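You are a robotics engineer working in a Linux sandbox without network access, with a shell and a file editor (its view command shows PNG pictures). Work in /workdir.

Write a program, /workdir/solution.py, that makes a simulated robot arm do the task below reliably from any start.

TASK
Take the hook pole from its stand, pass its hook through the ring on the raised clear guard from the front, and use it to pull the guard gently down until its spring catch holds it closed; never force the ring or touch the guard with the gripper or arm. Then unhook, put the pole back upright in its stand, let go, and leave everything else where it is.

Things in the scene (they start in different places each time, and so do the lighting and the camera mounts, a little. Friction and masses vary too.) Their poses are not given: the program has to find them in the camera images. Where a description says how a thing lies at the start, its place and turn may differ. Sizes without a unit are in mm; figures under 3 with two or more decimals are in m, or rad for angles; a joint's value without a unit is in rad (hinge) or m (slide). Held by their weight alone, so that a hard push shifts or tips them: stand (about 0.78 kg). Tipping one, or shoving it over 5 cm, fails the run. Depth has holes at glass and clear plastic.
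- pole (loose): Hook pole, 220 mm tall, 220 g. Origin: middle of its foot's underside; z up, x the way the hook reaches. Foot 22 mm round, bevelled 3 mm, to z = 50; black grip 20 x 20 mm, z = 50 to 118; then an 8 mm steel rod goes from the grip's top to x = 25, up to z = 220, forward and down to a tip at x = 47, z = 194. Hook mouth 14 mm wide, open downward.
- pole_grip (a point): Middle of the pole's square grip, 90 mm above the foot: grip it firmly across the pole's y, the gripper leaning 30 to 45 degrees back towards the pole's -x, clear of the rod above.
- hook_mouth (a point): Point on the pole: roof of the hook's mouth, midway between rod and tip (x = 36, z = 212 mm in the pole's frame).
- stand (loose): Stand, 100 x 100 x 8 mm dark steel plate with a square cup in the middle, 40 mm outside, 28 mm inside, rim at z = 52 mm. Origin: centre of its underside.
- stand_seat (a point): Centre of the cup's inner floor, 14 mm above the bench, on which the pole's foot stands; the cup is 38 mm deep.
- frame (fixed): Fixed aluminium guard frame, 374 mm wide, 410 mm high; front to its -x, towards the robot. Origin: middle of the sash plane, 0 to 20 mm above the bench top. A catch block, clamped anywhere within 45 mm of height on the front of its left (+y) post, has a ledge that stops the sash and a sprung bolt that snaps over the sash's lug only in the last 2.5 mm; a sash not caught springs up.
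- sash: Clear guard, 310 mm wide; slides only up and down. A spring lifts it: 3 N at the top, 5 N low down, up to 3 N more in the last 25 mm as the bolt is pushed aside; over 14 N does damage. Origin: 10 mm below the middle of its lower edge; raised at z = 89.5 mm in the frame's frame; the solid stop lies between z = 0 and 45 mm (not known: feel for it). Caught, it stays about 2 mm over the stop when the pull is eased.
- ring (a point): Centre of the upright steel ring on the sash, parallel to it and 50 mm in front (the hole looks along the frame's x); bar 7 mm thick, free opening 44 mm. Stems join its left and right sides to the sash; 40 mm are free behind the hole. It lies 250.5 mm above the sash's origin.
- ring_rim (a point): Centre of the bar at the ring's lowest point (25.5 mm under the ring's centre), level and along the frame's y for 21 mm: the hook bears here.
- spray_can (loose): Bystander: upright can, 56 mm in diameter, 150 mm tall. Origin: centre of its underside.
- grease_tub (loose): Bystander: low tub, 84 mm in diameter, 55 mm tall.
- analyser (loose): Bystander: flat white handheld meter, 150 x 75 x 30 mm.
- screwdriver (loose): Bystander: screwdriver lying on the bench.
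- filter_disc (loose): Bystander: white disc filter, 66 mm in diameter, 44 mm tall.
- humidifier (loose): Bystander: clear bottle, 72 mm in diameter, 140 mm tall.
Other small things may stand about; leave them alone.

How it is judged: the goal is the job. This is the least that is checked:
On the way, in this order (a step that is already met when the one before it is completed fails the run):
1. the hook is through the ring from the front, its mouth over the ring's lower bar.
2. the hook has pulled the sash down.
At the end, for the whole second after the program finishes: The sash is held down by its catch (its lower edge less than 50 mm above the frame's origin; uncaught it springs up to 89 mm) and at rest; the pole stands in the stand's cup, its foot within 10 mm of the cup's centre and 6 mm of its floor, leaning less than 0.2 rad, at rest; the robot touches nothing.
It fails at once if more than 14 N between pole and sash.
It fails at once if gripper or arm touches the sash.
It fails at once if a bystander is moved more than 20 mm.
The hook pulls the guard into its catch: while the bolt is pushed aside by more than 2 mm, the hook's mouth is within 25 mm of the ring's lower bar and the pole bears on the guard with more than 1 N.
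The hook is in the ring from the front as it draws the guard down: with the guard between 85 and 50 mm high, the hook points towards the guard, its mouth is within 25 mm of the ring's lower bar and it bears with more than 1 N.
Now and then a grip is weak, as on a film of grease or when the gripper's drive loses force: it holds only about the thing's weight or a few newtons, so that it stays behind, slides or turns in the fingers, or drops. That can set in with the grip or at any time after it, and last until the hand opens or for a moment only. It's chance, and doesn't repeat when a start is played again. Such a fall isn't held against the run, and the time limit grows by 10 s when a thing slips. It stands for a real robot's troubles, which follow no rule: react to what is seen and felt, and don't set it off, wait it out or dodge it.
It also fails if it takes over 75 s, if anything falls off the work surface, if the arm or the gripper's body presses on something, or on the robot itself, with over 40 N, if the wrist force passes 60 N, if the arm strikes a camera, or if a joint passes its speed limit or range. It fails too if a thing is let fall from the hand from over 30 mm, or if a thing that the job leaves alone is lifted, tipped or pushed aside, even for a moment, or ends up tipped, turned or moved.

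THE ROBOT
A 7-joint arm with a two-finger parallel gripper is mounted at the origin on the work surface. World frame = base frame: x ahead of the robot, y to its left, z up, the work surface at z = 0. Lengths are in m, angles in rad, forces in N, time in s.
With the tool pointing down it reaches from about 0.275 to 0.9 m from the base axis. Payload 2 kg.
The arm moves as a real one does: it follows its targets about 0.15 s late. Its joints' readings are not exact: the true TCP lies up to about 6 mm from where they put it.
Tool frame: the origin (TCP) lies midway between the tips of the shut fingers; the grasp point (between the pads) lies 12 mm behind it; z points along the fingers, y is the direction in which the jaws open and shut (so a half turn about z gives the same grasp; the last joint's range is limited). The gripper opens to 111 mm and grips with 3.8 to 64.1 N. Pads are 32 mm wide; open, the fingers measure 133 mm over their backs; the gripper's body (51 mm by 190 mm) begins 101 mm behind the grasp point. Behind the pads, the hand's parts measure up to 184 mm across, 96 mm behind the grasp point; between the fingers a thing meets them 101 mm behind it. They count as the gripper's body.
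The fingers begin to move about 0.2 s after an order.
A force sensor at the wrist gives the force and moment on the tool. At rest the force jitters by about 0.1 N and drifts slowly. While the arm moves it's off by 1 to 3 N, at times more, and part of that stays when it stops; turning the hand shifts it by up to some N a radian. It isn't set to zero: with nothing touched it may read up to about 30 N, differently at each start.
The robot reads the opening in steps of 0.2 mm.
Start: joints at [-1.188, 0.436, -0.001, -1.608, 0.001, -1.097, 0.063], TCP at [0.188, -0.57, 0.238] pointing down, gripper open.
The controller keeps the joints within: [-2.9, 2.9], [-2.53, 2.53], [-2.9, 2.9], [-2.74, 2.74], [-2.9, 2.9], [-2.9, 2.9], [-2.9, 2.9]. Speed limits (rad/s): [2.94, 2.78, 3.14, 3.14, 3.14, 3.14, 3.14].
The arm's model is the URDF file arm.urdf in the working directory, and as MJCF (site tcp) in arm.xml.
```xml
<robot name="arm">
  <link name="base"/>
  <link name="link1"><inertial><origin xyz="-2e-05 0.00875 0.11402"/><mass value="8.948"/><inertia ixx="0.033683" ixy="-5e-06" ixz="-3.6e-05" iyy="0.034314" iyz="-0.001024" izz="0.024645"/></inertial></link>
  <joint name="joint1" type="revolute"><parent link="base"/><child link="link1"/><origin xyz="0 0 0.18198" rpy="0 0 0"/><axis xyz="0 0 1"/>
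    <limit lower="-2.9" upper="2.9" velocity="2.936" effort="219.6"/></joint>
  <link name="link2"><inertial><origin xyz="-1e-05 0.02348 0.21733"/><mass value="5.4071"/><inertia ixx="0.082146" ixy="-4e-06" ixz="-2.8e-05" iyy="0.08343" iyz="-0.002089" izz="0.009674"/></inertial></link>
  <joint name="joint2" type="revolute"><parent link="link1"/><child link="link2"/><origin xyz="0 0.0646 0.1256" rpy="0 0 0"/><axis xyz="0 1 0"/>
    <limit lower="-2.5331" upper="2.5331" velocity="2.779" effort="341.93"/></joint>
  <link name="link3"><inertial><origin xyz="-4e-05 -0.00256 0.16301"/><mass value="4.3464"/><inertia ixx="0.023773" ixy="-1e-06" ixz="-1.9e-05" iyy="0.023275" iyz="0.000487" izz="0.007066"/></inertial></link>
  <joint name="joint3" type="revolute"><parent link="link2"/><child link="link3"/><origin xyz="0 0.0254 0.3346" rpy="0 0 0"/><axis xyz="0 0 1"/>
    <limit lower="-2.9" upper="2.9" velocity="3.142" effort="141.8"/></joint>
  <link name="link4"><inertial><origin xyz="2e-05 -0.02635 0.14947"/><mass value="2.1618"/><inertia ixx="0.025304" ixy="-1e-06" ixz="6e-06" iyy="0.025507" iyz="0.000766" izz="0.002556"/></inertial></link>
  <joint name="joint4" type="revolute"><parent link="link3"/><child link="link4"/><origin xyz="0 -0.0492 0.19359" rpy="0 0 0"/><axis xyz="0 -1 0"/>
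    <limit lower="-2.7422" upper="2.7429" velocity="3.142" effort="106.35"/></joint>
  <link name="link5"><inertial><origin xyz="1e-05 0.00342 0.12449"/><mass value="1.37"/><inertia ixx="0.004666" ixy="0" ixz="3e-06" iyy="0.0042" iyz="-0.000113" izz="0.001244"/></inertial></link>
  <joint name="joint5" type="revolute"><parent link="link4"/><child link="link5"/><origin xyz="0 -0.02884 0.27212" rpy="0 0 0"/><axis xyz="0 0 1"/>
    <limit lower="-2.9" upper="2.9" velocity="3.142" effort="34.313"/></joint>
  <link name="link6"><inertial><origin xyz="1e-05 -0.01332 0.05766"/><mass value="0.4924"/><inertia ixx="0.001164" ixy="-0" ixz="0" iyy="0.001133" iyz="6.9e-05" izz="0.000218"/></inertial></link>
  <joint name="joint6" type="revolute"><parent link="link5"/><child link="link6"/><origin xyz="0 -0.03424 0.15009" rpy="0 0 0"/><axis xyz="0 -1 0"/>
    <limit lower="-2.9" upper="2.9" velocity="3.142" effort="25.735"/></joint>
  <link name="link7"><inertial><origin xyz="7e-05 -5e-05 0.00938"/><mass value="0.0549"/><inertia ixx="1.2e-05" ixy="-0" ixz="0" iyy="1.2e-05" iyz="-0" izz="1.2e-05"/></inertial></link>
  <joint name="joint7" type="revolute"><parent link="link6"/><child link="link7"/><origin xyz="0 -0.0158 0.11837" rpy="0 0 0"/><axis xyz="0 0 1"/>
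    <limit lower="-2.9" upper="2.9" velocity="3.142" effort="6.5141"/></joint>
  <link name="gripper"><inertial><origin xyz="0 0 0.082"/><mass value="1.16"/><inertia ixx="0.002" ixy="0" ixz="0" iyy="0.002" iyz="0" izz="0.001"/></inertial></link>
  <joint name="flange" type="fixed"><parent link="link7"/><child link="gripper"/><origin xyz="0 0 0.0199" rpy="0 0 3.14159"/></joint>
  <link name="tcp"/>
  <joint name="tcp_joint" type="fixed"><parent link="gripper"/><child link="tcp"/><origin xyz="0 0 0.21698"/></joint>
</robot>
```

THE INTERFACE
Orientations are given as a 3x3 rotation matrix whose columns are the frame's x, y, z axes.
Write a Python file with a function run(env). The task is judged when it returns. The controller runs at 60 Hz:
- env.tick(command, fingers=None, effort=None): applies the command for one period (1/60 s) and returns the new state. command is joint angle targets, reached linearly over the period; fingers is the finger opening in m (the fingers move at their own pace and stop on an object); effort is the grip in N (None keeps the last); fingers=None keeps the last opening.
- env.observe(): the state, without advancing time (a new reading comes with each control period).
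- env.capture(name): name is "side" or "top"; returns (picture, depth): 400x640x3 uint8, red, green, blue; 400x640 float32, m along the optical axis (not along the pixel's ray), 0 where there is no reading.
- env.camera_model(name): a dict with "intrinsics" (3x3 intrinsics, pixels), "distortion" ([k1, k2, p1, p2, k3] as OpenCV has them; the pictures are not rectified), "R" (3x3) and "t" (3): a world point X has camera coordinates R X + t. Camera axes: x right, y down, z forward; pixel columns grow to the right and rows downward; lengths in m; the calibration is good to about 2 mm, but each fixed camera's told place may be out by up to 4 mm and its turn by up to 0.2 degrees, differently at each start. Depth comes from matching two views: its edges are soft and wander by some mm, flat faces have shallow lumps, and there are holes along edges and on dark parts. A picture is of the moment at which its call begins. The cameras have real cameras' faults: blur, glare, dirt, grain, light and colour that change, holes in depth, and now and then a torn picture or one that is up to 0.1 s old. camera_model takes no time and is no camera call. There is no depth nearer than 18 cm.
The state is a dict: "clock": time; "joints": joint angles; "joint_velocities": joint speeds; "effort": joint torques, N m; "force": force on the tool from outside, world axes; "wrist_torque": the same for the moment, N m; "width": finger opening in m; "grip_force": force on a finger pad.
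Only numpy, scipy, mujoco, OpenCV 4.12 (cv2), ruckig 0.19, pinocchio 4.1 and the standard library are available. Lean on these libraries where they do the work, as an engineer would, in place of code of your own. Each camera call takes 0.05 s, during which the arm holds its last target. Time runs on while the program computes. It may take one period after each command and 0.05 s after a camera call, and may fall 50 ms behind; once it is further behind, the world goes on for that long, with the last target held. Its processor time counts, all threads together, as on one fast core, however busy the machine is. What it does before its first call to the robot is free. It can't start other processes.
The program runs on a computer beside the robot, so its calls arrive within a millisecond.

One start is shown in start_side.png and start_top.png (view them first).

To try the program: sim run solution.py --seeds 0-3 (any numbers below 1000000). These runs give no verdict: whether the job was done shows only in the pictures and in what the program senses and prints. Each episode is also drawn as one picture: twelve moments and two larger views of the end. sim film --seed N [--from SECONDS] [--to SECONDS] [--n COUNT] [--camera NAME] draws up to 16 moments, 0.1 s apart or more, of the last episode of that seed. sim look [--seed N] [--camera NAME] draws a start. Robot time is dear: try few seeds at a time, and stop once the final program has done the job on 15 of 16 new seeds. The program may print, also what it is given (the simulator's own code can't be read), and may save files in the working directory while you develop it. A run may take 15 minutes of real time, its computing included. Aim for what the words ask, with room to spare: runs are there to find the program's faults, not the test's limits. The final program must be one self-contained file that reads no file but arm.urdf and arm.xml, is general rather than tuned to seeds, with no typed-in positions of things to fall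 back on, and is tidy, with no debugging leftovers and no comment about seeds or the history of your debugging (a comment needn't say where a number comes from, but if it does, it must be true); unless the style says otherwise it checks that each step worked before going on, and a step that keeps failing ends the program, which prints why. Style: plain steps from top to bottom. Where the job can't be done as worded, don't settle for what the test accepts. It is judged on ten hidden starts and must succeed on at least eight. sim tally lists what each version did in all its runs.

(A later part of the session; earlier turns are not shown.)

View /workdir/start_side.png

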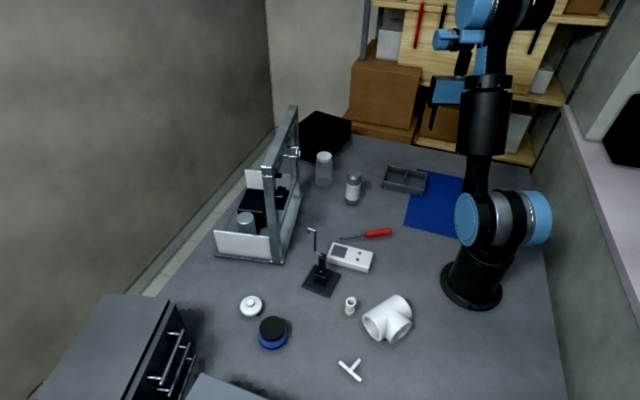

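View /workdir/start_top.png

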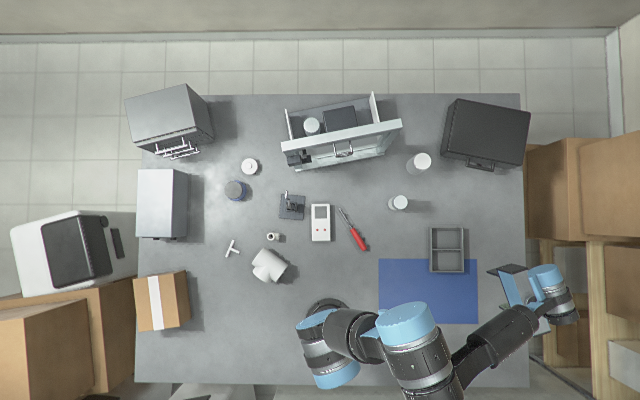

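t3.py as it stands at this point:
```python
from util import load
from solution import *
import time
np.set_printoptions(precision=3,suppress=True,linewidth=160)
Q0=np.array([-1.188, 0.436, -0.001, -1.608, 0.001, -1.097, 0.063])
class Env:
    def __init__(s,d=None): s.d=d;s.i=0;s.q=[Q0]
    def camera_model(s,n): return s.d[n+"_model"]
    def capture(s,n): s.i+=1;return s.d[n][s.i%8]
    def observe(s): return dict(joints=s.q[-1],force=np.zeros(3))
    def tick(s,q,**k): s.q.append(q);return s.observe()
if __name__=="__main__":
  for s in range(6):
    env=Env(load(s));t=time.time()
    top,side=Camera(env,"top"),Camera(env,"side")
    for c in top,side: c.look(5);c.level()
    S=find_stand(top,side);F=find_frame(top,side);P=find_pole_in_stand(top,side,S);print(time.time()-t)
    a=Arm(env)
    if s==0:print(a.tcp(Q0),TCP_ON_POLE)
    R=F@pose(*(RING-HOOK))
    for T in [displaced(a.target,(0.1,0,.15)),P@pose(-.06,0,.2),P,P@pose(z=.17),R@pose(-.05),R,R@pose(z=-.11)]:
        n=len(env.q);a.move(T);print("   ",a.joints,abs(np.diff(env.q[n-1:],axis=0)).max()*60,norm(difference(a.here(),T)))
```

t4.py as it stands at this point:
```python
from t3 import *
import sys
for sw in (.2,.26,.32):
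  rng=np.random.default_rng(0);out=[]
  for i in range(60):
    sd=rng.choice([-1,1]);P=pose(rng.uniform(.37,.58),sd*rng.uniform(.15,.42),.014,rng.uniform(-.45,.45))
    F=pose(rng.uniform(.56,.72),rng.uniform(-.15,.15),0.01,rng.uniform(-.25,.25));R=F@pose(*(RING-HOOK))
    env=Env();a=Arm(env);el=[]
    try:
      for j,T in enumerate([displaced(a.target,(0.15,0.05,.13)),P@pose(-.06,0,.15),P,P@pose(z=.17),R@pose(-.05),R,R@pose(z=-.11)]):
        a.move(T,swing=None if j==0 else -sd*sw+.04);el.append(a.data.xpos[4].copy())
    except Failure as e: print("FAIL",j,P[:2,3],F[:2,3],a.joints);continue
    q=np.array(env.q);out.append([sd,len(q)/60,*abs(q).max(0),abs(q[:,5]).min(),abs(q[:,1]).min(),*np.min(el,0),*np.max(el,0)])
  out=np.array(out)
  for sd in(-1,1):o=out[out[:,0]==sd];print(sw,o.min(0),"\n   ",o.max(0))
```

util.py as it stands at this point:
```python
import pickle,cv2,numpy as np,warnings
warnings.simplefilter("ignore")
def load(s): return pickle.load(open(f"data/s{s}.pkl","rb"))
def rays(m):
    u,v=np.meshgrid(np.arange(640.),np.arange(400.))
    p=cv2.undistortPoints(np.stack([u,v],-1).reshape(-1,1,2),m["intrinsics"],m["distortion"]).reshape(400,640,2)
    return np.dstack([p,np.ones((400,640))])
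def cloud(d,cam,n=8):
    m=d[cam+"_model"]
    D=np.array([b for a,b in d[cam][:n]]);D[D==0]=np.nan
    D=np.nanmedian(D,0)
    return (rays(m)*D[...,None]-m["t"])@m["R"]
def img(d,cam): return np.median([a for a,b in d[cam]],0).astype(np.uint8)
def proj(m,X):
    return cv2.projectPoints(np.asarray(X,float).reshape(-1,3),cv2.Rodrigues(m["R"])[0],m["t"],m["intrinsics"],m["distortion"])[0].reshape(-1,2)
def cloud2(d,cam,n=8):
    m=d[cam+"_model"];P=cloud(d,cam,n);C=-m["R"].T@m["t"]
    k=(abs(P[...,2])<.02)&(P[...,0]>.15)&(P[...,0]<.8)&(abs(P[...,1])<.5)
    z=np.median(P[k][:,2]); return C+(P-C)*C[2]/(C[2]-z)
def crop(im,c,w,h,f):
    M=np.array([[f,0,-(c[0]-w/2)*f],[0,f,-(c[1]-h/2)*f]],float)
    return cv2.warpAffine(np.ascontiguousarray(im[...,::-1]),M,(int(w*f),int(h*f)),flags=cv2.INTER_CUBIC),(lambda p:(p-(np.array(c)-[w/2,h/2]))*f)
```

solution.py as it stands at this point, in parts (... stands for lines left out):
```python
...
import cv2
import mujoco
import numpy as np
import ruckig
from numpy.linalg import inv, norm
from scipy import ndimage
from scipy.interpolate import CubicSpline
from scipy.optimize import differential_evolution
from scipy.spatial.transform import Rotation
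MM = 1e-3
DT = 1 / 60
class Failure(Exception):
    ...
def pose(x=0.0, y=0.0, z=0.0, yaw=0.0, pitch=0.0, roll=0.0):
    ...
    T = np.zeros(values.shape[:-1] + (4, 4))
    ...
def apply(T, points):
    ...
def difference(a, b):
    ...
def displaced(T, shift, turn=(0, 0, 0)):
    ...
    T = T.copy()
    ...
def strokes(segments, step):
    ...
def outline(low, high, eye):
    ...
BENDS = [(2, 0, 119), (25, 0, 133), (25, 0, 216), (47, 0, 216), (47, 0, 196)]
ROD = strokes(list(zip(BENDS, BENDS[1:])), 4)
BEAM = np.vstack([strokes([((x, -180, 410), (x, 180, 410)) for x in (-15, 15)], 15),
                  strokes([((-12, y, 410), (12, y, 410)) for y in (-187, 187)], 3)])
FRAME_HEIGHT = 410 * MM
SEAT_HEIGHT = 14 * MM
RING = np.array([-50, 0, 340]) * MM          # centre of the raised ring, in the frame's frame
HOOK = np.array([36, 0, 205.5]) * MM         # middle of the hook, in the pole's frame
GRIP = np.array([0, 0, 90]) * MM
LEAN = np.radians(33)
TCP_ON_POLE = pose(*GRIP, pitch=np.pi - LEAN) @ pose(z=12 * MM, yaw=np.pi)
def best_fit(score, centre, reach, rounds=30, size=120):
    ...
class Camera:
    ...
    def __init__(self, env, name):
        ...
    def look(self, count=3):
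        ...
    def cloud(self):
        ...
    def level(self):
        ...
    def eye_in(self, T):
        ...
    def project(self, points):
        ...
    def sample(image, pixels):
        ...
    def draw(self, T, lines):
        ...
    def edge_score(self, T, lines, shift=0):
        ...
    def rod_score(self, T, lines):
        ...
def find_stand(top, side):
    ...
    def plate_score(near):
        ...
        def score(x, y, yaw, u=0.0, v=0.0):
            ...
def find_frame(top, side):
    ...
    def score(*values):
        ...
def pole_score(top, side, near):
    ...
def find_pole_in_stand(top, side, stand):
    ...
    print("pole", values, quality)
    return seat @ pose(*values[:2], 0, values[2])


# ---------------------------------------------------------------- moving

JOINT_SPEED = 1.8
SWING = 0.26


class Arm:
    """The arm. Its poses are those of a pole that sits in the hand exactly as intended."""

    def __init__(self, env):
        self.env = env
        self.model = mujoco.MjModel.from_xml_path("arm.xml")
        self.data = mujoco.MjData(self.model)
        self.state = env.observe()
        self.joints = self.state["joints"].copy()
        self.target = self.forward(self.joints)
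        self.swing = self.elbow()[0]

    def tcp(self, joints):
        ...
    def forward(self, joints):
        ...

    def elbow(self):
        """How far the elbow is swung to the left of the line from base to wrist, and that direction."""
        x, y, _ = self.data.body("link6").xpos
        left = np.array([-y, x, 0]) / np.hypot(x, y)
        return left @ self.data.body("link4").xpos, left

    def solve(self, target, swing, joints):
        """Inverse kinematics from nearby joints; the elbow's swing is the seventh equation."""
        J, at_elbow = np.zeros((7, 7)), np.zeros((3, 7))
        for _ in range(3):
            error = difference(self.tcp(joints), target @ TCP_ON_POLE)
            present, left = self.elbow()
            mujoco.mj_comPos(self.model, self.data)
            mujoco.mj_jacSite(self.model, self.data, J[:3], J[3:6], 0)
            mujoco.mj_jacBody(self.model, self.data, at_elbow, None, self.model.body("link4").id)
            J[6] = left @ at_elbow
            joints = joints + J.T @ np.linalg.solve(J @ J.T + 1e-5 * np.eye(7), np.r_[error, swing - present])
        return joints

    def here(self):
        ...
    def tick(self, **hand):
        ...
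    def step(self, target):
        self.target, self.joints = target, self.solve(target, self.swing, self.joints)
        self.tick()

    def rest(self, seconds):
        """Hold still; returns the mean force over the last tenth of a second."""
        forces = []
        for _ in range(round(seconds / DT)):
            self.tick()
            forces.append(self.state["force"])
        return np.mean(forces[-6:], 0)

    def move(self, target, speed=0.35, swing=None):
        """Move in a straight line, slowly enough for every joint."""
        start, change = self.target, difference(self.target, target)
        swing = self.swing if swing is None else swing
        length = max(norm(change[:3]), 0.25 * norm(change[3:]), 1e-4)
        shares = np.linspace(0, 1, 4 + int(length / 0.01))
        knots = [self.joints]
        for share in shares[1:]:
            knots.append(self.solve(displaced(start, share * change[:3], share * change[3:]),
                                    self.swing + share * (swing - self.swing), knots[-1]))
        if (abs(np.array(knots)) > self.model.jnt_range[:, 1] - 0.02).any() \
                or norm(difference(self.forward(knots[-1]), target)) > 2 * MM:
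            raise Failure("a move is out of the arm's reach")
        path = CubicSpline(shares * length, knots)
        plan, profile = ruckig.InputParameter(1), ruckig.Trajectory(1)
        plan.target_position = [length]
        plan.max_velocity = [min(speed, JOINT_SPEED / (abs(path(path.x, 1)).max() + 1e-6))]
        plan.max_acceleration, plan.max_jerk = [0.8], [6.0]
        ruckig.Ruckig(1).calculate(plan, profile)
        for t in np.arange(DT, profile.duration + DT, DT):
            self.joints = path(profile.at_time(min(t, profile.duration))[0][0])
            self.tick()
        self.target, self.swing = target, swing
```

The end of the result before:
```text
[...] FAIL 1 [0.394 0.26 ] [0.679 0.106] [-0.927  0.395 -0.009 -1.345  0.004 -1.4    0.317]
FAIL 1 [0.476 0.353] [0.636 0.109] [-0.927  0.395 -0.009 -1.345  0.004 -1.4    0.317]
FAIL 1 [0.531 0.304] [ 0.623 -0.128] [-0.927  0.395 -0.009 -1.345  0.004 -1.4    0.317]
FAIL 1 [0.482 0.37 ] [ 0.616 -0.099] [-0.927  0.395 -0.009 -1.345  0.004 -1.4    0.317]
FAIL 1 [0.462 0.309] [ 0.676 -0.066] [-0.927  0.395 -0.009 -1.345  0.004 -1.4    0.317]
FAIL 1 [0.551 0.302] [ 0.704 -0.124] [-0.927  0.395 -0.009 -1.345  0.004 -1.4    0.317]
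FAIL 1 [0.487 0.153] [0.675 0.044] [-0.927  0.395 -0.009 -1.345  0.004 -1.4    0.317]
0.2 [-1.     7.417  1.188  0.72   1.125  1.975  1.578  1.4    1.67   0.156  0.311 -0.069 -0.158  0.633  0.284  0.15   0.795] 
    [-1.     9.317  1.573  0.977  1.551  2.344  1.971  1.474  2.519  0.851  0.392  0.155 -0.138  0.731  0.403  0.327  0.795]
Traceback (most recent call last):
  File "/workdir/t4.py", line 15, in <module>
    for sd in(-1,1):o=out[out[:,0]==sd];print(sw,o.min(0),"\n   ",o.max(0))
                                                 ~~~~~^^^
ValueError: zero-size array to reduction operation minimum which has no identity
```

```bash
cd /workdir; python3 - <<'E'
s=open("solution.py").read()
s=s[:s.index("    def move(self")]+'''    def follow(self, knots, length, speed, acceleration=0.8):
        """Run along a joint path of the given length, slowly enough for every joint."""
        if (abs(np.array(knots)) > self.model.jnt_range[:, 1] - 0.02).any():
            raise Failure("a move is outside the joints' range")
        path = CubicSpline(np.linspace(0, length, len(knots)), knots)
        plan, profile = ruckig.InputParameter(1), ruckig.Trajectory(1)
        plan.target_position = [length]
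        plan.max_velocity = [min(speed, JOINT_SPEED / (abs(path(path.x, 1)).max() + 1e-6))]
        plan.max_acceleration, plan.max_jerk = [acceleration], [8 * acceleration]
        ruckig.Ruckig(1).calculate(plan, profile)
        for t in np.arange(DT, profile.duration + DT, DT):
            self.joints = path(profile.at_time(min(t, profile.duration))[0][0])
            self.tick()

    def line(self, joints, target):
        """Joint positions along the straight line from the given joints to a pose, and its length."""
        start = self.forward(joints)
        change = difference(start, target)
        length = max(norm(change[:3]), 0.25 * norm(change[3:]), 1e-4)
        knots = [joints]
        for share in np.linspace(0, 1, 4 + int(length / 0.02))[1:]:
            knots.append(self.solve(displaced(start, share * change[:3], share * change[3:]), knots[-1]))
        if norm(difference(self.forward(knots[-1]), target)) > 2 * MM:
            raise Failure("a move is out of the arm's reach")
        return knots, length

    def move(self, target, speed=0.35):
        self.follow(*self.line(self.joints, target), speed)
        self.target = target

    def swing_round_to(self, target):
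        """Draw the hand in and up and swing it round to a pose, the elbow on the far side of it."""
        side = np.sign(target[1, 3])
        self.swing = 0.04 - side * SWING
        goal = self.line(side * np.array(READY[0]) + READY[1], target)[0][-1]
        tucked = (self.joints + goal) / 2 + TUCK
        self.follow([self.joints, tucked, goal], 1.0, speed=0.8, acceleration=1.2)
        self.target = target
'''
s=s.replace("def solve(self, target, swing, joints)","def solve(self, target, joints)").replace("swing - present","self.swing - present").replace("self.solve(target, self.swing, self.joints)","self.solve(target, self.joints)")
s=s.replace("SWING = 0.26","SWING = 0.26\nREADY = [-1.0, 0, 1.0, 0, -1.2, 0, 1.3], [0, 0.5, 0, -2.1, 0, -0.7, 0]\nTUCK = np.array([0, -0.35, 0, 0, 0, -0.3, 0])")
open("solution.py","w").write(s)
E
cat > t4.py <<'E'
from t3 import *
import solution
for sw in (.2,.26,.32):
  rng=np.random.default_rng(0);out=[];solution.SWING=sw
  for i in range(60):
    sd=rng.choice([-1,1]);P=pose(rng.uniform(.37,.58),sd*rng.uniform(.15,.42),.014,rng.uniform(-.45,.45))
    F=pose(rng.uniform(.56,.72),rng.uniform(-.15,.15),0.01,rng.uniform(-.25,.25));R=F@pose(*(RING-HOOK))
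    env=Env();a=Arm(env);el=[];j=-1
    try:
      a.swing_round_to(P@pose(-.09,0,.14));tc=np.array([a.tcp(q)[:3,3] for q in env.q]);n=len(tc)
      if i<8 and sw==.26:print(P[:2,3],a.joints,n/60,tc[::n//7].round(2).tolist())
      for j,T in enumerate([P,P@pose(z=.17),R@pose(-.05),R,R@pose(z=-.11)]):
        a.move(T);el.append(a.data.xpos[4].copy())
    except Failure as e: print("FAIL",j,e,P[:2,3],F[:2,3],a.joints);continue
    q=np.array(env.q);out.append([sd,len(q)/60,*abs(q).max(0),abs(q[n:,5]).min(),abs(q[n:,1]).min(),*np.min(el,0),*np.max(el,0)])
  out=np.array(out)
  for sd in(-1,1):o=out[out[:,0]==sd];print(sw,o.min(0),"\n   ",o.max(0))
E
python3 t4.py | tail -40
```

```text
FAIL 2 a move is outside the joints' range [0.531 0.304] [ 0.623 -0.128] [-0.248  0.354  1.441 -2.167 -1.036 -1.192  2.096]
FAIL 2 a move is outside the joints' range [0.482 0.37 ] [ 0.616 -0.099] [-0.784  0.229  1.998 -2.383 -1.063 -0.676  1.536]
FAIL -1 a move is outside the joints' range [0.487 0.153] [0.675 0.044] [-1.188  0.436 -0.001 -1.608  0.001 -1.097  0.063]
0.2 [-1.     6.433  1.188  0.72   1.126  1.975  1.578  1.188  1.67   0.156  0.53  -0.069 -0.158  0.633  0.284  0.15   0.764] 
    [-1.     8.283  1.573  0.977  1.597  2.348  1.971  1.621  2.519  0.851  0.597  0.21   0.155  0.731  0.403  0.327  0.788]
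0.2 [ 1.     7.083  1.188  0.448  2.028  2.517  1.753  1.193  2.153  0.108  0.158  0.049 -0.257  0.71   0.261 -0.001  0.807] 
    [ 1.     9.25   2.076  0.634  2.87   2.706  2.31   1.549  2.776  0.733  0.228  0.178 -0.094  0.764  0.316  0.186  0.827]
[0.427 0.161] [-0.838  0.321  2.621 -2.585 -0.61  -1.309  2.577] 2.183333333333333 [[0.19, -0.57, 0.24], [0.23, -0.53, 0.25], [0.32, -0.37, 0.3], [0.36, -0.18, 0.33], [0.36, -0.07, 0.32], [0.38, 0.04, 0.28], [0.37, 0.15, 0.24], [0.35, 0.2, 0.23]]
[0.523 0.297] [-1.202  0.321  2.53  -2.609 -1.08  -0.734  1.745] 2.15 [[0.19, -0.57, 0.24], [0.22, -0.54, 0.25], [0.3, -0.44, 0.3], [0.39, -0.3, 0.33], [0.48, -0.17, 0.31], [0.53, 0.04, 0.25], [0.48, 0.22, 0.23], [0.45, 0.26, 0.23]]
FAIL -1 a move is outside the joints' range [0.523 0.197] [ 0.647 -0.06 ] [-1.188  0.436 -0.001 -1.608  0.001 -1.097  0.063]
[ 0.376 -0.184] [ 0.011  0.674 -1.479 -2.21   1.313 -1.372 -2.276] 2.0833333333333335 [[0.19, -0.57, 0.24], [0.19, -0.54, 0.25], [0.19, -0.43, 0.29], [0.21, -0.28, 0.33], [0.25, -0.18, 0.33], [0.29, -0.16, 0.3], [0.3, -0.18, 0.25], [0.29, -0.2, 0.23]]
[ 0.576 -0.335] [-0.149  0.859 -1.222 -1.725  1.447 -1.357 -1.914] 2.066666666666667 [[0.19, -0.57, 0.24], [0.19, -0.55, 0.25], [0.21, -0.46, 0.3], [0.27, -0.35, 0.36], [0.35, -0.29, 0.37], [0.43, -0.3, 0.32], [0.48, -0.33, 0.26], [0.49, -0.35, 0.23]]
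[0.522 0.292] [-0.458  0.385  1.949 -2.433 -1.018 -1.221  2.262] 2.066666666666667 [[0.19, -0.57, 0.24], [0.21, -0.54, 0.25], [0.29, -0.43, 0.3], [0.36, -0.27, 0.35], [0.43, -0.13, 0.35], [0.5, 0.07, 0.3], [0.47, 0.24, 0.25], [0.44, 0.31, 0.23]]
[0.49  0.237] [-1.184  0.316  2.77  -2.639 -0.872 -0.978  2.09 ] 2.2333333333333334 [[0.19, -0.57, 0.24], [0.23, -0.53, 0.25], [0.32, -0.39, 0.3], [0.38, -0.23, 0.32], [0.43, -0.11, 0.3], [0.46, 0.05, 0.25], [0.43, 0.19, 0.23], [0.41, 0.23, 0.23]]
[ 0.418 -0.318] [ 0.163  0.682 -1.458 -2.162  1.471 -1.034 -1.705] 2.066666666666667 [[0.19, -0.57, 0.24], [0.19, -0.54, 0.25], [0.21, -0.44, 0.29], [0.26, -0.3, 0.32], [0.31, -0.23, 0.32], [0.35, -0.23, 0.28], [0.35, -0.27, 0.24], [0.34, -0.29, 0.23]]
FAIL 2 a move is outside the joints' range [0.381 0.259] [0.575 0.024] [-0.776  0.323  2.455 -2.474 -0.753 -1.302  2.353]
FAIL 2 a move is outside the joints' range [0.412 0.404] [0.577 0.039] [-0.163  0.428  1.762 -2.253 -1.026 -1.337  2.215]
FAIL 2 a move is outside the joints' range [0.524 0.342] [0.578 0.069] [-0.736  0.385  1.924 -2.347 -1.152 -0.823  1.536]
FAIL -1 a move is outside the joints' range [0.483 0.27 ] [0.566 0.07 ] [-1.188  0.436 -0.001 -1.608  0.001 -1.097  0.063]
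FAIL 4 a move is outside the joints' range [0.526 0.198] [0.57  0.068] [-1.395  0.326  2.5   -2.628 -1.021 -0.925  2.033]
FAIL -1 a move is outside the joints' range [0.472 0.264] [0.574 0.063] [-1.188  0.436 -0.001 -1.608  0.001 -1.097  0.063]
FAIL -1 a move is outside the joints' range [0.487 0.153] [0.675 0.044] [-1.188  0.436 -0.001 -1.608  0.001 -1.097  0.063]
0.26 [-1.     6.433  1.188  0.868  1.296  1.967  1.665  1.244  1.648  0.357  0.661 -0.078 -0.143  0.566  0.318  0.188  0.719] 
    [-1.     7.8    1.577  1.143  1.638  2.342  1.961  1.741  2.569  1.037  0.753  0.27   0.208  0.682  0.458  0.386  0.752]
0.26 [ 1.     6.9    1.188  0.539  2.051  2.516  1.698  1.243  2.043  0.285  0.312 -0.007 -0.313  0.675  0.316 -0.07   0.779] 
    [ 1.     8.483  2.195  0.723  2.843  2.721  2.151  1.64   2.809  0.893  0.365  0.216 -0.142  0.736  0.381  0.172  0.805]
FAIL 0 a move is outside the joints' range [0.523 0.197] [ 0.647 -0.06 ] [-1.44   0.465  2.751 -2.685 -0.981 -0.809  1.674]
FAIL 2 a move is outside the joints' range [0.381 0.259] [0.575 0.024] [-0.629  0.477  2.395 -2.48  -0.794 -1.466  2.419]
FAIL 2 a move is outside the joints' range [0.412 0.404] [0.577 0.039] [-0.17   0.575  1.882 -2.255 -1.073 -1.51   2.271]
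FAIL 2 a move is outside the joints' range [0.524 0.342] [0.578 0.069] [-0.703  0.536  1.996 -2.347 -1.205 -1.     1.568]
FAIL 4 a move is outside the joints' range [0.557 0.372] [0.597 0.091] [-1.515  0.482  2.383 -2.626 -1.163 -0.721  1.502]
FAIL 0 a move is outside the joints' range [0.483 0.27 ] [0.566 0.07 ] [-1.215  0.465  2.772 -2.688 -0.948 -0.903  1.807]
FAIL 4 a move is outside the joints' range [0.526 0.198] [0.57  0.068] [-1.25   0.479  2.438 -2.633 -1.036 -1.099  2.047]
FAIL 0 a move is outside the joints' range [0.472 0.264] [0.574 0.063] [-1.192  0.466  2.836 -2.698 -0.896 -0.957  1.89 ]
FAIL -1 a move is out of the arm's reach [ 0.542 -0.415] [0.628 0.144] [-1.188  0.436 -0.001 -1.608  0.001 -1.097  0.063]
FAIL -1 a move is outside the joints' range [0.487 0.153] [0.675 0.044] [-1.188  0.436 -0.001 -1.608  0.001 -1.097  0.063]
0.32 [-1.     6.433  1.188  1.057  1.509  1.965  1.755  1.334  1.611  0.594  0.813 -0.074 -0.135  0.503  0.358  0.223  0.646] 
    [-1.     7.75   1.545  1.283  1.701  2.343  1.973  1.945  2.626  1.269  0.946  0.345  0.258  0.608  0.498  0.45   0.697]
0.32 [ 1.     6.7    1.188  0.662  2.094  2.515  1.655  1.311  1.951  0.469  0.462 -0.008 -0.371  0.625  0.363 -0.115  0.739] 
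    [ 1.     8.15   2.037  0.839  2.71   2.721  1.899  1.762  2.84   1.07   0.516  0.261 -0.181  0.694  0.43   0.154  0.768]
```

```bash
cd /workdir; sed -i 's/side = np.sign(target\[1, 3\])/side = -1/' solution.py; sed -i 's/(.2,.26,.32)/(.22,.27,.32,.36)/' t4.py; python3 t4.py | tail -40
```

```text
    [-1.     7.75   1.545  1.283  1.701  2.343  1.973  1.945  2.626  1.269  0.946  0.345  0.258  0.608  0.498  0.45   0.697]
0.32 [ 1.     6.667  1.41   1.077  1.424  1.939  1.648  1.208  0.883  0.424  0.838 -0.214  0.2    0.479  0.088  0.425  0.636] 
    [1.    8.283 2.175 1.331 1.611 2.24  1.966 1.399 1.87  0.911 0.971 0.027 0.414 0.599 0.427 0.508 0.693]
FAIL 2 a move is out of the arm's reach [0.427 0.161] [0.69  0.124] [ 1.628  1.1   -1.631 -1.993  1.052 -0.86   0.115]
FAIL 2 a move is out of the arm's reach [0.523 0.297] [ 0.691 -0.149] [ 1.31   1.274 -1.784 -1.837  1.704 -1.363 -0.994]
FAIL -1 a move is out of the arm's reach [ 0.576 -0.335] [ 0.67  -0.033] [-1.188  0.436 -0.001 -1.608  0.001 -1.097  0.063]
FAIL -1 a move is out of the arm's reach [0.522 0.292] [0.638 0.117] [-1.188  0.436 -0.001 -1.608  0.001 -1.097  0.063]
FAIL -1 a move is out of the arm's reach [0.412 0.404] [0.577 0.039] [-1.188  0.436 -0.001 -1.608  0.001 -1.097  0.063]
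FAIL -1 a move is out of the arm's reach [0.462 0.408] [0.628 0.036] [-1.188  0.436 -0.001 -1.608  0.001 -1.097  0.063]
FAIL 1 a move is out of the arm's reach [0.467 0.355] [0.645 0.086] [ 1.631  1.415 -1.457 -1.894  1.632 -0.859 -0.32 ]
FAIL 1 a move is out of the arm's reach [0.524 0.342] [0.578 0.069] [ 1.386  1.386 -1.47  -1.917  1.931 -1.087 -1.062]
FAIL 2 a move is out of the arm's reach [0.373 0.383] [ 0.713 -0.105] [ 1.828  1.124 -1.681 -1.941  1.458 -1.029 -0.663]
FAIL -1 a move is out of the arm's reach [0.557 0.372] [0.597 0.091] [-1.188  0.436 -0.001 -1.608  0.001 -1.097  0.063]
FAIL 1 a move is out of the arm's reach [0.486 0.369] [ 0.606 -0.026] [ 1.587  1.45  -1.492 -1.857  1.691 -0.92  -0.398]
FAIL -1 a move is out of the arm's reach [0.502 0.409] [0.648 0.028] [-1.188  0.436 -0.001 -1.608  0.001 -1.097  0.063]
FAIL -1 a move is out of the arm's reach [0.455 0.396] [ 0.692 -0.025] [-1.188  0.436 -0.001 -1.608  0.001 -1.097  0.063]
FAIL -1 a move is out of the arm's reach [0.397 0.383] [ 0.621 -0.021] [-1.188  0.436 -0.001 -1.608  0.001 -1.097  0.063]
FAIL -1 a move is out of the arm's reach [0.575 0.359] [0.603 0.109] [-1.188  0.436 -0.001 -1.608  0.001 -1.097  0.063]
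FAIL 1 a move is out of the arm's reach [ 0.442 -0.419] [0.589 0.114] [-0.277  1.454 -1.533 -1.867  2.002 -1.726 -1.949]
FAIL 1 a move is out of the arm's reach [0.51  0.409] [0.68  0.108] [ 1.476  1.536 -1.6   -1.837  1.941 -1.176 -0.825]
FAIL -1 a move is out of the arm's reach [0.511 0.343] [0.623 0.123] [-1.188  0.436 -0.001 -1.608  0.001 -1.097  0.063]
FAIL -1 a move is out of the arm's reach [ 0.371 -0.359] [ 0.654 -0.054] [-1.188  0.436 -0.001 -1.608  0.001 -1.097  0.063]
FAIL -1 a move is out of the arm's reach [ 0.453 -0.386] [0.706 0.08 ] [-1.188  0.436 -0.001 -1.608  0.001 -1.097  0.063]
FAIL 1 a move is out of the arm's reach [ 0.511 -0.236] [0.634 0.002] [ 0.051  1.351 -1.445 -1.96   1.913 -1.661 -2.096]
FAIL -1 a move is out of the arm's reach [ 0.572 -0.366] [0.69  0.031] [-1.188  0.436 -0.001 -1.608  0.001 -1.097  0.063]
FAIL -1 a move is out of the arm's reach [0.438 0.365] [ 0.618 -0.025] [-1.188  0.436 -0.001 -1.608  0.001 -1.097  0.063]
FAIL 2 a move is out of the arm's reach [0.394 0.26 ] [0.679 0.106] [ 1.773  1.214 -1.654 -1.881  0.993 -0.999  0.399]
FAIL -1 a move is out of the arm's reach [ 0.542 -0.415] [0.628 0.144] [-1.188  0.436 -0.001 -1.608  0.001 -1.097  0.063]
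FAIL -1 a move is out of the arm's reach [0.531 0.304] [ 0.623 -0.128] [-1.188  0.436 -0.001 -1.608  0.001 -1.097  0.063]
FAIL 1 a move is out of the arm's reach [ 0.558 -0.307] [0.674 0.021] [ 0.18   1.403 -1.492 -1.901  2.009 -1.312 -1.404]
FAIL 1 a move is out of the arm's reach [0.482 0.37 ] [ 0.616 -0.099] [ 1.486  1.35  -1.445 -1.959  1.922 -1.046 -1.076]
FAIL -1 a move is out of the arm's reach [0.462 0.309] [ 0.676 -0.066] [-1.188  0.436 -0.001 -1.608  0.001 -1.097  0.063]
FAIL 1 a move is out of the arm's reach [0.551 0.302] [ 0.704 -0.124] [ 1.382  1.566 -1.614 -1.842  1.822 -1.096 -0.507]
FAIL 1 a move is out of the arm's reach [ 0.494 -0.338] [0.61  0.065] [ 0.023  1.342 -1.447 -1.972  1.988 -1.413 -1.697]
FAIL 3 a move is out of the arm's reach [ 0.374 -0.307] [ 0.716 -0.118] [ 0.504  1.225 -1.665 -1.897  1.783 -1.447 -1.424]
FAIL -1 a move is out of the arm's reach [ 0.549 -0.372] [0.635 0.097] [-1.188  0.436 -0.001 -1.608  0.001 -1.097  0.063]
0.36 [-1.     6.433  1.188  1.243  1.696  2.076  1.837  1.439  1.608  0.827  0.955 -0.054 -0.073  0.313  0.393  0.232  0.562] 
    [-1.     7.767  1.488  1.652  1.803  2.347  2.004  1.936  2.609  1.496  1.061  0.419  0.29   0.524  0.501  0.497  0.635]
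0.36 [ 1.     6.733  1.338  1.261  1.627  2.073  1.832  1.28   0.961  0.647  0.992 -0.214  0.323  0.308  0.098  0.465  0.572] 
    [ 1.    12.3    2.113  1.66   1.909  2.241  1.989  1.467  1.832  1.136  1.092  0.071  0.47   0.515  0.368  0.522  0.63 ]
```

```bash
cd /workdir; sed -i 's/(.22,.27,.32,.36)/(.24,.28)/' t4.py; sed -i 's/sw==.26/sw==.28/' t4.py; python3 t4.py | tail -40
```

```text
0.24 [-1.     6.433  1.188  0.815  1.24   1.968  1.635  1.223  1.657  0.289  0.617 -0.076 -0.148  0.592  0.306  0.174  0.736] 
    [-1.     7.867  1.58   1.081  1.622  2.343  1.962  1.696  2.55   0.972  0.698  0.249  0.19   0.701  0.439  0.366  0.766]
0.24 [ 1.     6.717  1.477  0.839  1.179  1.95   1.404  1.145  0.857  0.124  0.622 -0.18   0.139  0.615  0.089  0.343  0.729] 
    [1.    8.7   2.221 1.024 1.471 2.247 1.967 1.289 1.91  0.612 0.718 0.    0.32  0.692 0.368 0.434 0.764]
[0.427 0.161] [ 2.005  0.777 -1.306 -2.144  0.348 -0.589  1.027] 2.4 [[0.19, -0.57, 0.24], [0.23, -0.53, 0.26], [0.33, -0.36, 0.3], [0.38, -0.18, 0.29], [0.37, -0.03, 0.25], [0.36, 0.07, 0.22], [0.35, 0.16, 0.22], [0.35, 0.2, 0.23]]
[0.523 0.297] [ 1.594  0.774 -1.395 -2.051  1.381 -0.692 -0.932] 2.2333333333333334 [[0.19, -0.57, 0.24], [0.23, -0.53, 0.26], [0.34, -0.36, 0.3], [0.43, -0.14, 0.32], [0.45, 0.05, 0.29], [0.45, 0.19, 0.25], [0.45, 0.25, 0.23], [0.45, 0.26, 0.23]]
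[0.523 0.197] [ 1.451  0.743 -1.467 -2.139  1.452 -0.763 -1.157] 2.183333333333333 [[0.19, -0.57, 0.24], [0.22, -0.53, 0.25], [0.31, -0.38, 0.29], [0.39, -0.18, 0.31], [0.43, -0.0, 0.3], [0.43, 0.12, 0.25], [0.44, 0.16, 0.23], [0.44, 0.17, 0.23]]
[ 0.376 -0.184] [-0.011  0.726 -1.509 -2.21   1.332 -1.433 -2.311] 2.1 [[0.19, -0.57, 0.24], [0.18, -0.54, 0.25], [0.18, -0.41, 0.3], [0.21, -0.25, 0.33], [0.25, -0.17, 0.33], [0.29, -0.16, 0.29], [0.3, -0.19, 0.24]]
[ 0.576 -0.335] [-0.141  0.924 -1.296 -1.722  1.502 -1.435 -1.932] 2.066666666666667 [[0.19, -0.57, 0.24], [0.19, -0.55, 0.25], [0.21, -0.46, 0.3], [0.27, -0.34, 0.35], [0.35, -0.29, 0.37], [0.43, -0.3, 0.32], [0.48, -0.33, 0.26], [0.49, -0.35, 0.23]]
[0.522 0.292] [ 1.785  0.858 -1.242 -1.918  0.612 -0.572  0.541] 2.3 [[0.19, -0.57, 0.24], [0.23, -0.54, 0.26], [0.34, -0.39, 0.3], [0.43, -0.2, 0.31], [0.46, -0.03, 0.28], [0.46, 0.13, 0.23], [0.45, 0.25, 0.22], [0.44, 0.31, 0.23]]
[0.49  0.237] [ 1.816  0.758 -1.391 -2.125  1.036 -0.495 -0.243] 2.316666666666667 [[0.19, -0.57, 0.24], [0.23, -0.53, 0.26], [0.34, -0.37, 0.3], [0.41, -0.17, 0.3], [0.43, 0.01, 0.27], [0.41, 0.13, 0.22], [0.41, 0.2, 0.21], [0.41, 0.23, 0.23]]
[ 0.418 -0.318] [ 0.146  0.736 -1.494 -2.162  1.5   -1.102 -1.73 ] 2.066666666666667 [[0.19, -0.57, 0.24], [0.19, -0.54, 0.25], [0.21, -0.44, 0.29], [0.25, -0.3, 0.32], [0.31, -0.22, 0.32], [0.35, -0.23, 0.28], [0.35, -0.27, 0.24], [0.34, -0.29, 0.23]]
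0.28 [-1.     6.433  1.188  0.925  1.353  1.965  1.696  1.269  1.638  0.429  0.707 -0.078 -0.14   0.534  0.33   0.201  0.699] 
    [-1.     7.8    1.571  1.216  1.656  2.342  1.962  1.794  2.586  1.107  0.812  0.293  0.225  0.662  0.477  0.407  0.737]
0.28 [ 1.     6.667  1.451  0.947  1.291  1.946  1.536  1.17   0.883  0.263  0.722 -0.2    0.171  0.563  0.086  0.385  0.69 ] 
    [1.    8.4   2.197 1.15  1.536 2.242 1.96  1.309 1.893 0.749 0.833 0.009 0.365 0.652 0.396 0.469 0.734]
```

```bash
cd /workdir; python3 - <<'E'
s=open("solution.py").read()
s=s.replace("""        side = -1
        self.swing = 0.04 - side * SWING
        goal = self.line(side * np.array(READY[0]) + READY[1], target)[0][-1]
""","""        goal = self.line(READY, target)[0][-1]
""").replace("READY = [-1.0, 0, 1.0, 0, -1.2, 0, 1.3], [0, 0.5, 0, -2.1, 0, -0.7, 0]","READY = np.array([1.0, 0.8, -1.4, -2.1, 1.5, -0.9, -1.3])").replace("SWING = 0.26","SWING = 0.32").replace("self.swing - present","SWING - present").replace("        self.swing = self.elbow()[0]\n","").replace("[0, -0.35, 0, 0, 0, -0.3, 0]","[0, -0.42, 0, 0, 0, -0.3, 0]")
open("solution.py","w").write(s)
from util import *
d=load(1)
for c in("side","top"):
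    P=cloud2(d,c).reshape(-1,3);k=(P[:,2]>.35)&(P[:,1]>.15)&(P[:,1]<.7)&(P[:,0]<0.3);print(c,k.sum(),P[k][:,0].max() if k.any() else 0)
E
cat > wrap.py <<'E'

import pickle, os, time
_inner = run
class Spy:
    def __init__(s, env):
        s.env=env; s.log=[]; s.shots=[]; s.notes=[]; s.models={n:env.camera_model(n) for n in ("top","side")}
    def camera_model(s,n): return s.models[n]
    def observe(s): return s.env.observe()
    def tick(s,q,**k):
        st=s.env.tick(q,**k); s.log.append((np.array(q),st)); return st
    def capture(s,n):
        r=s.env.capture(n); s.shots.append((n,s.env.observe(),r)); return r
def run(env):
    spy=Spy(env); import builtins
    def say(*a):
        builtins.print("%5.1f"%env.observe()["clock"],*[np.round(x,4).tolist() if not isinstance(x,(str,Exception)) else x for x in a]); spy.notes.append((env.observe()["clock"],a))
    globals()["print"]=say
    try: _inner(spy)
    finally:
        tag="%s_%.4f"%(time.strftime("%H%M%S"),abs(spy.models["top"]["t"][0])); builtins.print("log",tag)
        pickle.dump(dict(log=spy.log,shots=spy.shots,models=spy.models,notes=spy.notes),open("/workdir/data/r_%s.pkl"%tag,"wb"))
E
cat > exp1.py <<'E'

def run(env):
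    top,side=Camera(env,"top"),Camera(env,"side")
    arm=Arm(env)
    for c in top,side: c.look(5);c.level()
    S=find_stand(top,side);F=find_frame(top,side);P=find_pole_in_stand(top,side,S)
    arm.tick(fingers=.055)
    arm.swing_round_to(P@pose(-.09,0,.14))
    arm.move(P);f0=arm.rest(.5);top.look();side.look()
    print("close")
    arm.tick(fingers=0,effort=10);f=arm.rest(1.2);print(f-f0,arm.state["width"])
    arm.tick(effort=45);f=arm.rest(.6);print(f-f0,arm.state["width"])
    print("lift")
    arm.move(P@pose(z=.06),.1);f=arm.rest(.6);print(f-f0,arm.state["width"]);top.look();side.look()
    R=F@pose(*(RING-HOOK))
    arm.move(P@pose(-.03,z=.17));arm.move(R@pose(-.06,z=.03));arm.move(R@pose(-.05));f0=arm.rest(.6);top.look();side.look()
    near=arm.here();sc=pole_score(top,side,near)
    v,q=best_fit(lambda x,y,z,p:sc(near@pose(*GRIP)@pose(x,y,z,0,p)@pose(*-GRIP)),(0,0,0,0),(.012,.012,.012,.08));print("held",v,q)
    held=pose(*GRIP)@pose(*v[:3],0,v[3])@pose(*-GRIP)
    G=R@pose(*(HOOK-apply(held,HOOK)))
    arm.move(G@pose(-.05));arm.move(G@pose(-.002),.04);f0=arm.rest(.5);top.look();side.look()
    print("touch")
    for i in range(300):
        arm.step(arm.target@pose(.004*DT))
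        if (arm.state["force"]-f0)@F[:3,0]<-3.5:break
    print("touched",i*.004*DT-.002,arm.rest(.5)-f0)
    arm.move(arm.target@pose(-.0045));G=arm.target;f0=arm.rest(.5)
    print("pull")
    for i in range(1200):
        arm.step(arm.target@pose(z=-.007*DT))
        if (arm.state["force"]-f0)[2]>10:break
    print("stop",i*.007*DT,arm.rest(.5)-f0);top.look();side.look()
    arm.move(arm.target@pose(z=.008),.01);print(arm.rest(.5)-f0);top.look();side.look()
E
cat solution.py exp1.py wrap.py > dev.py; sim run dev.py --seeds 0-1
```

```text
side 0 0
top 0 0
seed 0: stopped at 36.18 s: the program stopped with an error, or used up its computing time (36.18 s, 0.82 s of it while the program computed)
  peaks (forces smoothed over 0.04 s; joint_speed as a share of its limit): {'wrist_N': 12.37, 'joint_speed': 0.62}
  printed:
    Traceback (most recent call last):
      File "/workdir/dev.py", line 392, in run
        pickle.dump(dict(log=spy.log,shots=spy.shots,models=spy.models,notes=spy.notes),open("/workdir/data/r_%s.pkl"%tag,"wb"))
        ~~~~~~~~~~~^^^^^^^^^^^^^^^^^^^^^^^^^^^^^^^^^^^^^^^^^^^^^^^^^^^^^^^^^^^^^^^^^^^^^^^^^^^^^^^^^^^^^^^^^^^^^^^^^^^^^^^^^^^^^
    OSError: [Errno 27] File too large
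      1.0 stand 0.4559 0.4014 0.0638 [2.3347, 0.5627] 73.6332
      1.1 frame [0.5822, -0.0698, -0.0036, -0.1918] -0.0022 85.5442 [0.3763, 0.0363]
      1.2 pole [0.0006, 0.002, 0.1384] 48.8327
      5.4 close
      6.6 [-0.1327, -0.1948, 0.2] 0.0202
      7.2 [-0.4211, -0.5456, 0.2379] 0.0197
      7.2 lift
      8.7 [0.0678, -0.0235, -2.5982] 0.0197
     13.3 held [0.0048, 0.0026, -0.0034, -0.0083] 47.2709
     15.8 touch
     18.7 touched 0.0075 [-5.3347, 1.4865, 0.7932]
     19.5 pull
     34.2 stop 0.0995 [-0.9268, 1.2245, 13.165]
     35.9 [-0.0826, -0.0979, -0.043]
    log 064655_0.0007
seed 1: stopped at 36.61 s: the program stopped with an error, or used up its computing time (36.61 s, 0.74 s of it while the program computed)
  peaks (forces smoothed over 0.04 s; joint_speed as a share of its limit): {'wrist_N': 12.69, 'joint_speed': 0.62}
  printed:
    Traceback (most recent call last):
      File "/workdir/dev.py", line 392, in run
        pickle.dump(dict(log=spy.log,shots=spy.shots,models=spy.models,notes=spy.notes),open("/workdir/data/r_%s.pkl"%tag,"wb"))
        ~~~~~~~~~~~^^^^^^^^^^^^^^^^^^^^^^^^^^^^^^^^^^^^^^^^^^^^^^^^^^^^^^^^^^^^^^^^^^^^^^^^^^^^^^^^^^^^^^^^^^^^^^^^^^^^^^^^^^^^^
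    OSError: [Errno 27] File too large
      0.9 stand 0.418 0.3406 -0.0267 [-0.0325, -2.3417] 71.8897
      1.0 frame [0.6779, 0.1301, -0.0055, 0.1806] -0.0002 83.0705 [0.0397, 0.3713]
      1.1 pole [0.0003, -0.0011, -0.0958] 49.8088
      5.4 close
      6.6 [0.0473, 0.0423, -0.418] 0.02
      7.2 [-0.0142, 0.2657, -0.4877] 0.0197
      7.2 lift
      8.7 [-0.0328, 0.4672, -2.4007] 0.0197
     13.1 held [0.0034, 0.0079, -0.0035, -0.0033] 47.9358
     15.6 touch
     18.2 touched 0.0061 [-5.5692, -0.745, 1.0136]
     18.9 pull
     34.6 stop 0.1062 [-2.1591, 0.6983, 13.0385]
     36.3 [-0.2348, 0.146, 0.1366]
    log 064655_0.0215
seed 0 drawn, picture: /workdir/pics/film_8_0.png
seed 1 drawn, picture: /workdir/pics/film_8_1.png
2 run
```

View /workdir/pics/film_8_0.png

```bash
cd /workdir; ls -la data; cat > salv.py <<'E'
import pickle,glob
for i,f in enumerate(sorted(glob.glob("data/r_064655*"))):
    u=pickle._Unpickler(open(f,"rb"))
    try:u.load()
    except Exception as e: print(repr(e))
    log=u.metastack[1][1]; shots=u.metastack[2]
    print(len(log),len(shots))
    d=pickle.load(open(f"data/s{i}.pkl","rb"))
    pickle.dump(dict(log=log,shots=[s for s in shots if isinstance(s,tuple)],models={c:d[c+"_model"] for c in("top","side")},notes=[]),open(f"data/e{i}.pkl","wb"))
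E
python3 salv.py
```

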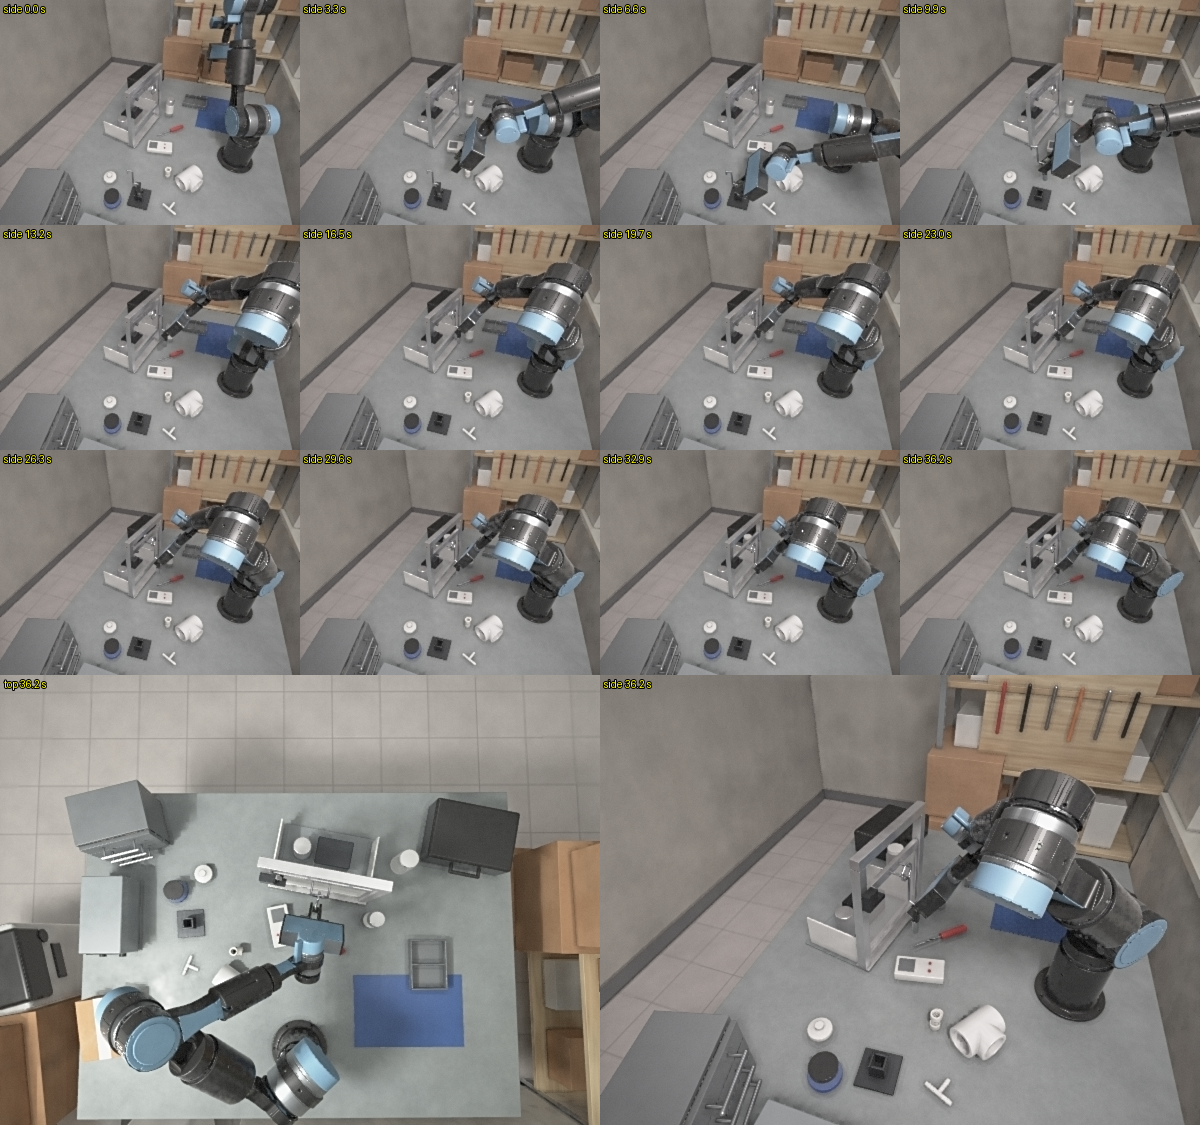

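```text
total 299104
drwxr-xr-x 2 agent agent     4096 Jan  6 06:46 .
drwxr-xr-x 4 agent agent     4096 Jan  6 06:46 ..
-rw-r--r-- 1 agent agent 67108864 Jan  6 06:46 r_064655_0.0007.pkl
-rw-r--r-- 1 agent agent 67108864 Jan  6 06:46 r_064655_0.0215.pkl
-rw-r--r-- 1 agent agent 28674488 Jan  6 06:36 s0.pkl
-rw-r--r-- 1 agent agent 28674488 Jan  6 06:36 s1.pkl
-rw-r--r-- 1 agent agent 28674488 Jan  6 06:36 s2.pkl
-rw-r--r-- 1 agent agent 28674488 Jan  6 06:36 s3.pkl
-rw-r--r-- 1 agent agent 28674488 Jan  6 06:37 s4.pkl
-rw-r--r-- 1 agent agent 28674488 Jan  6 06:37 s5.pkl
EOFError()
1984 40
EOFError()
2014 40
```

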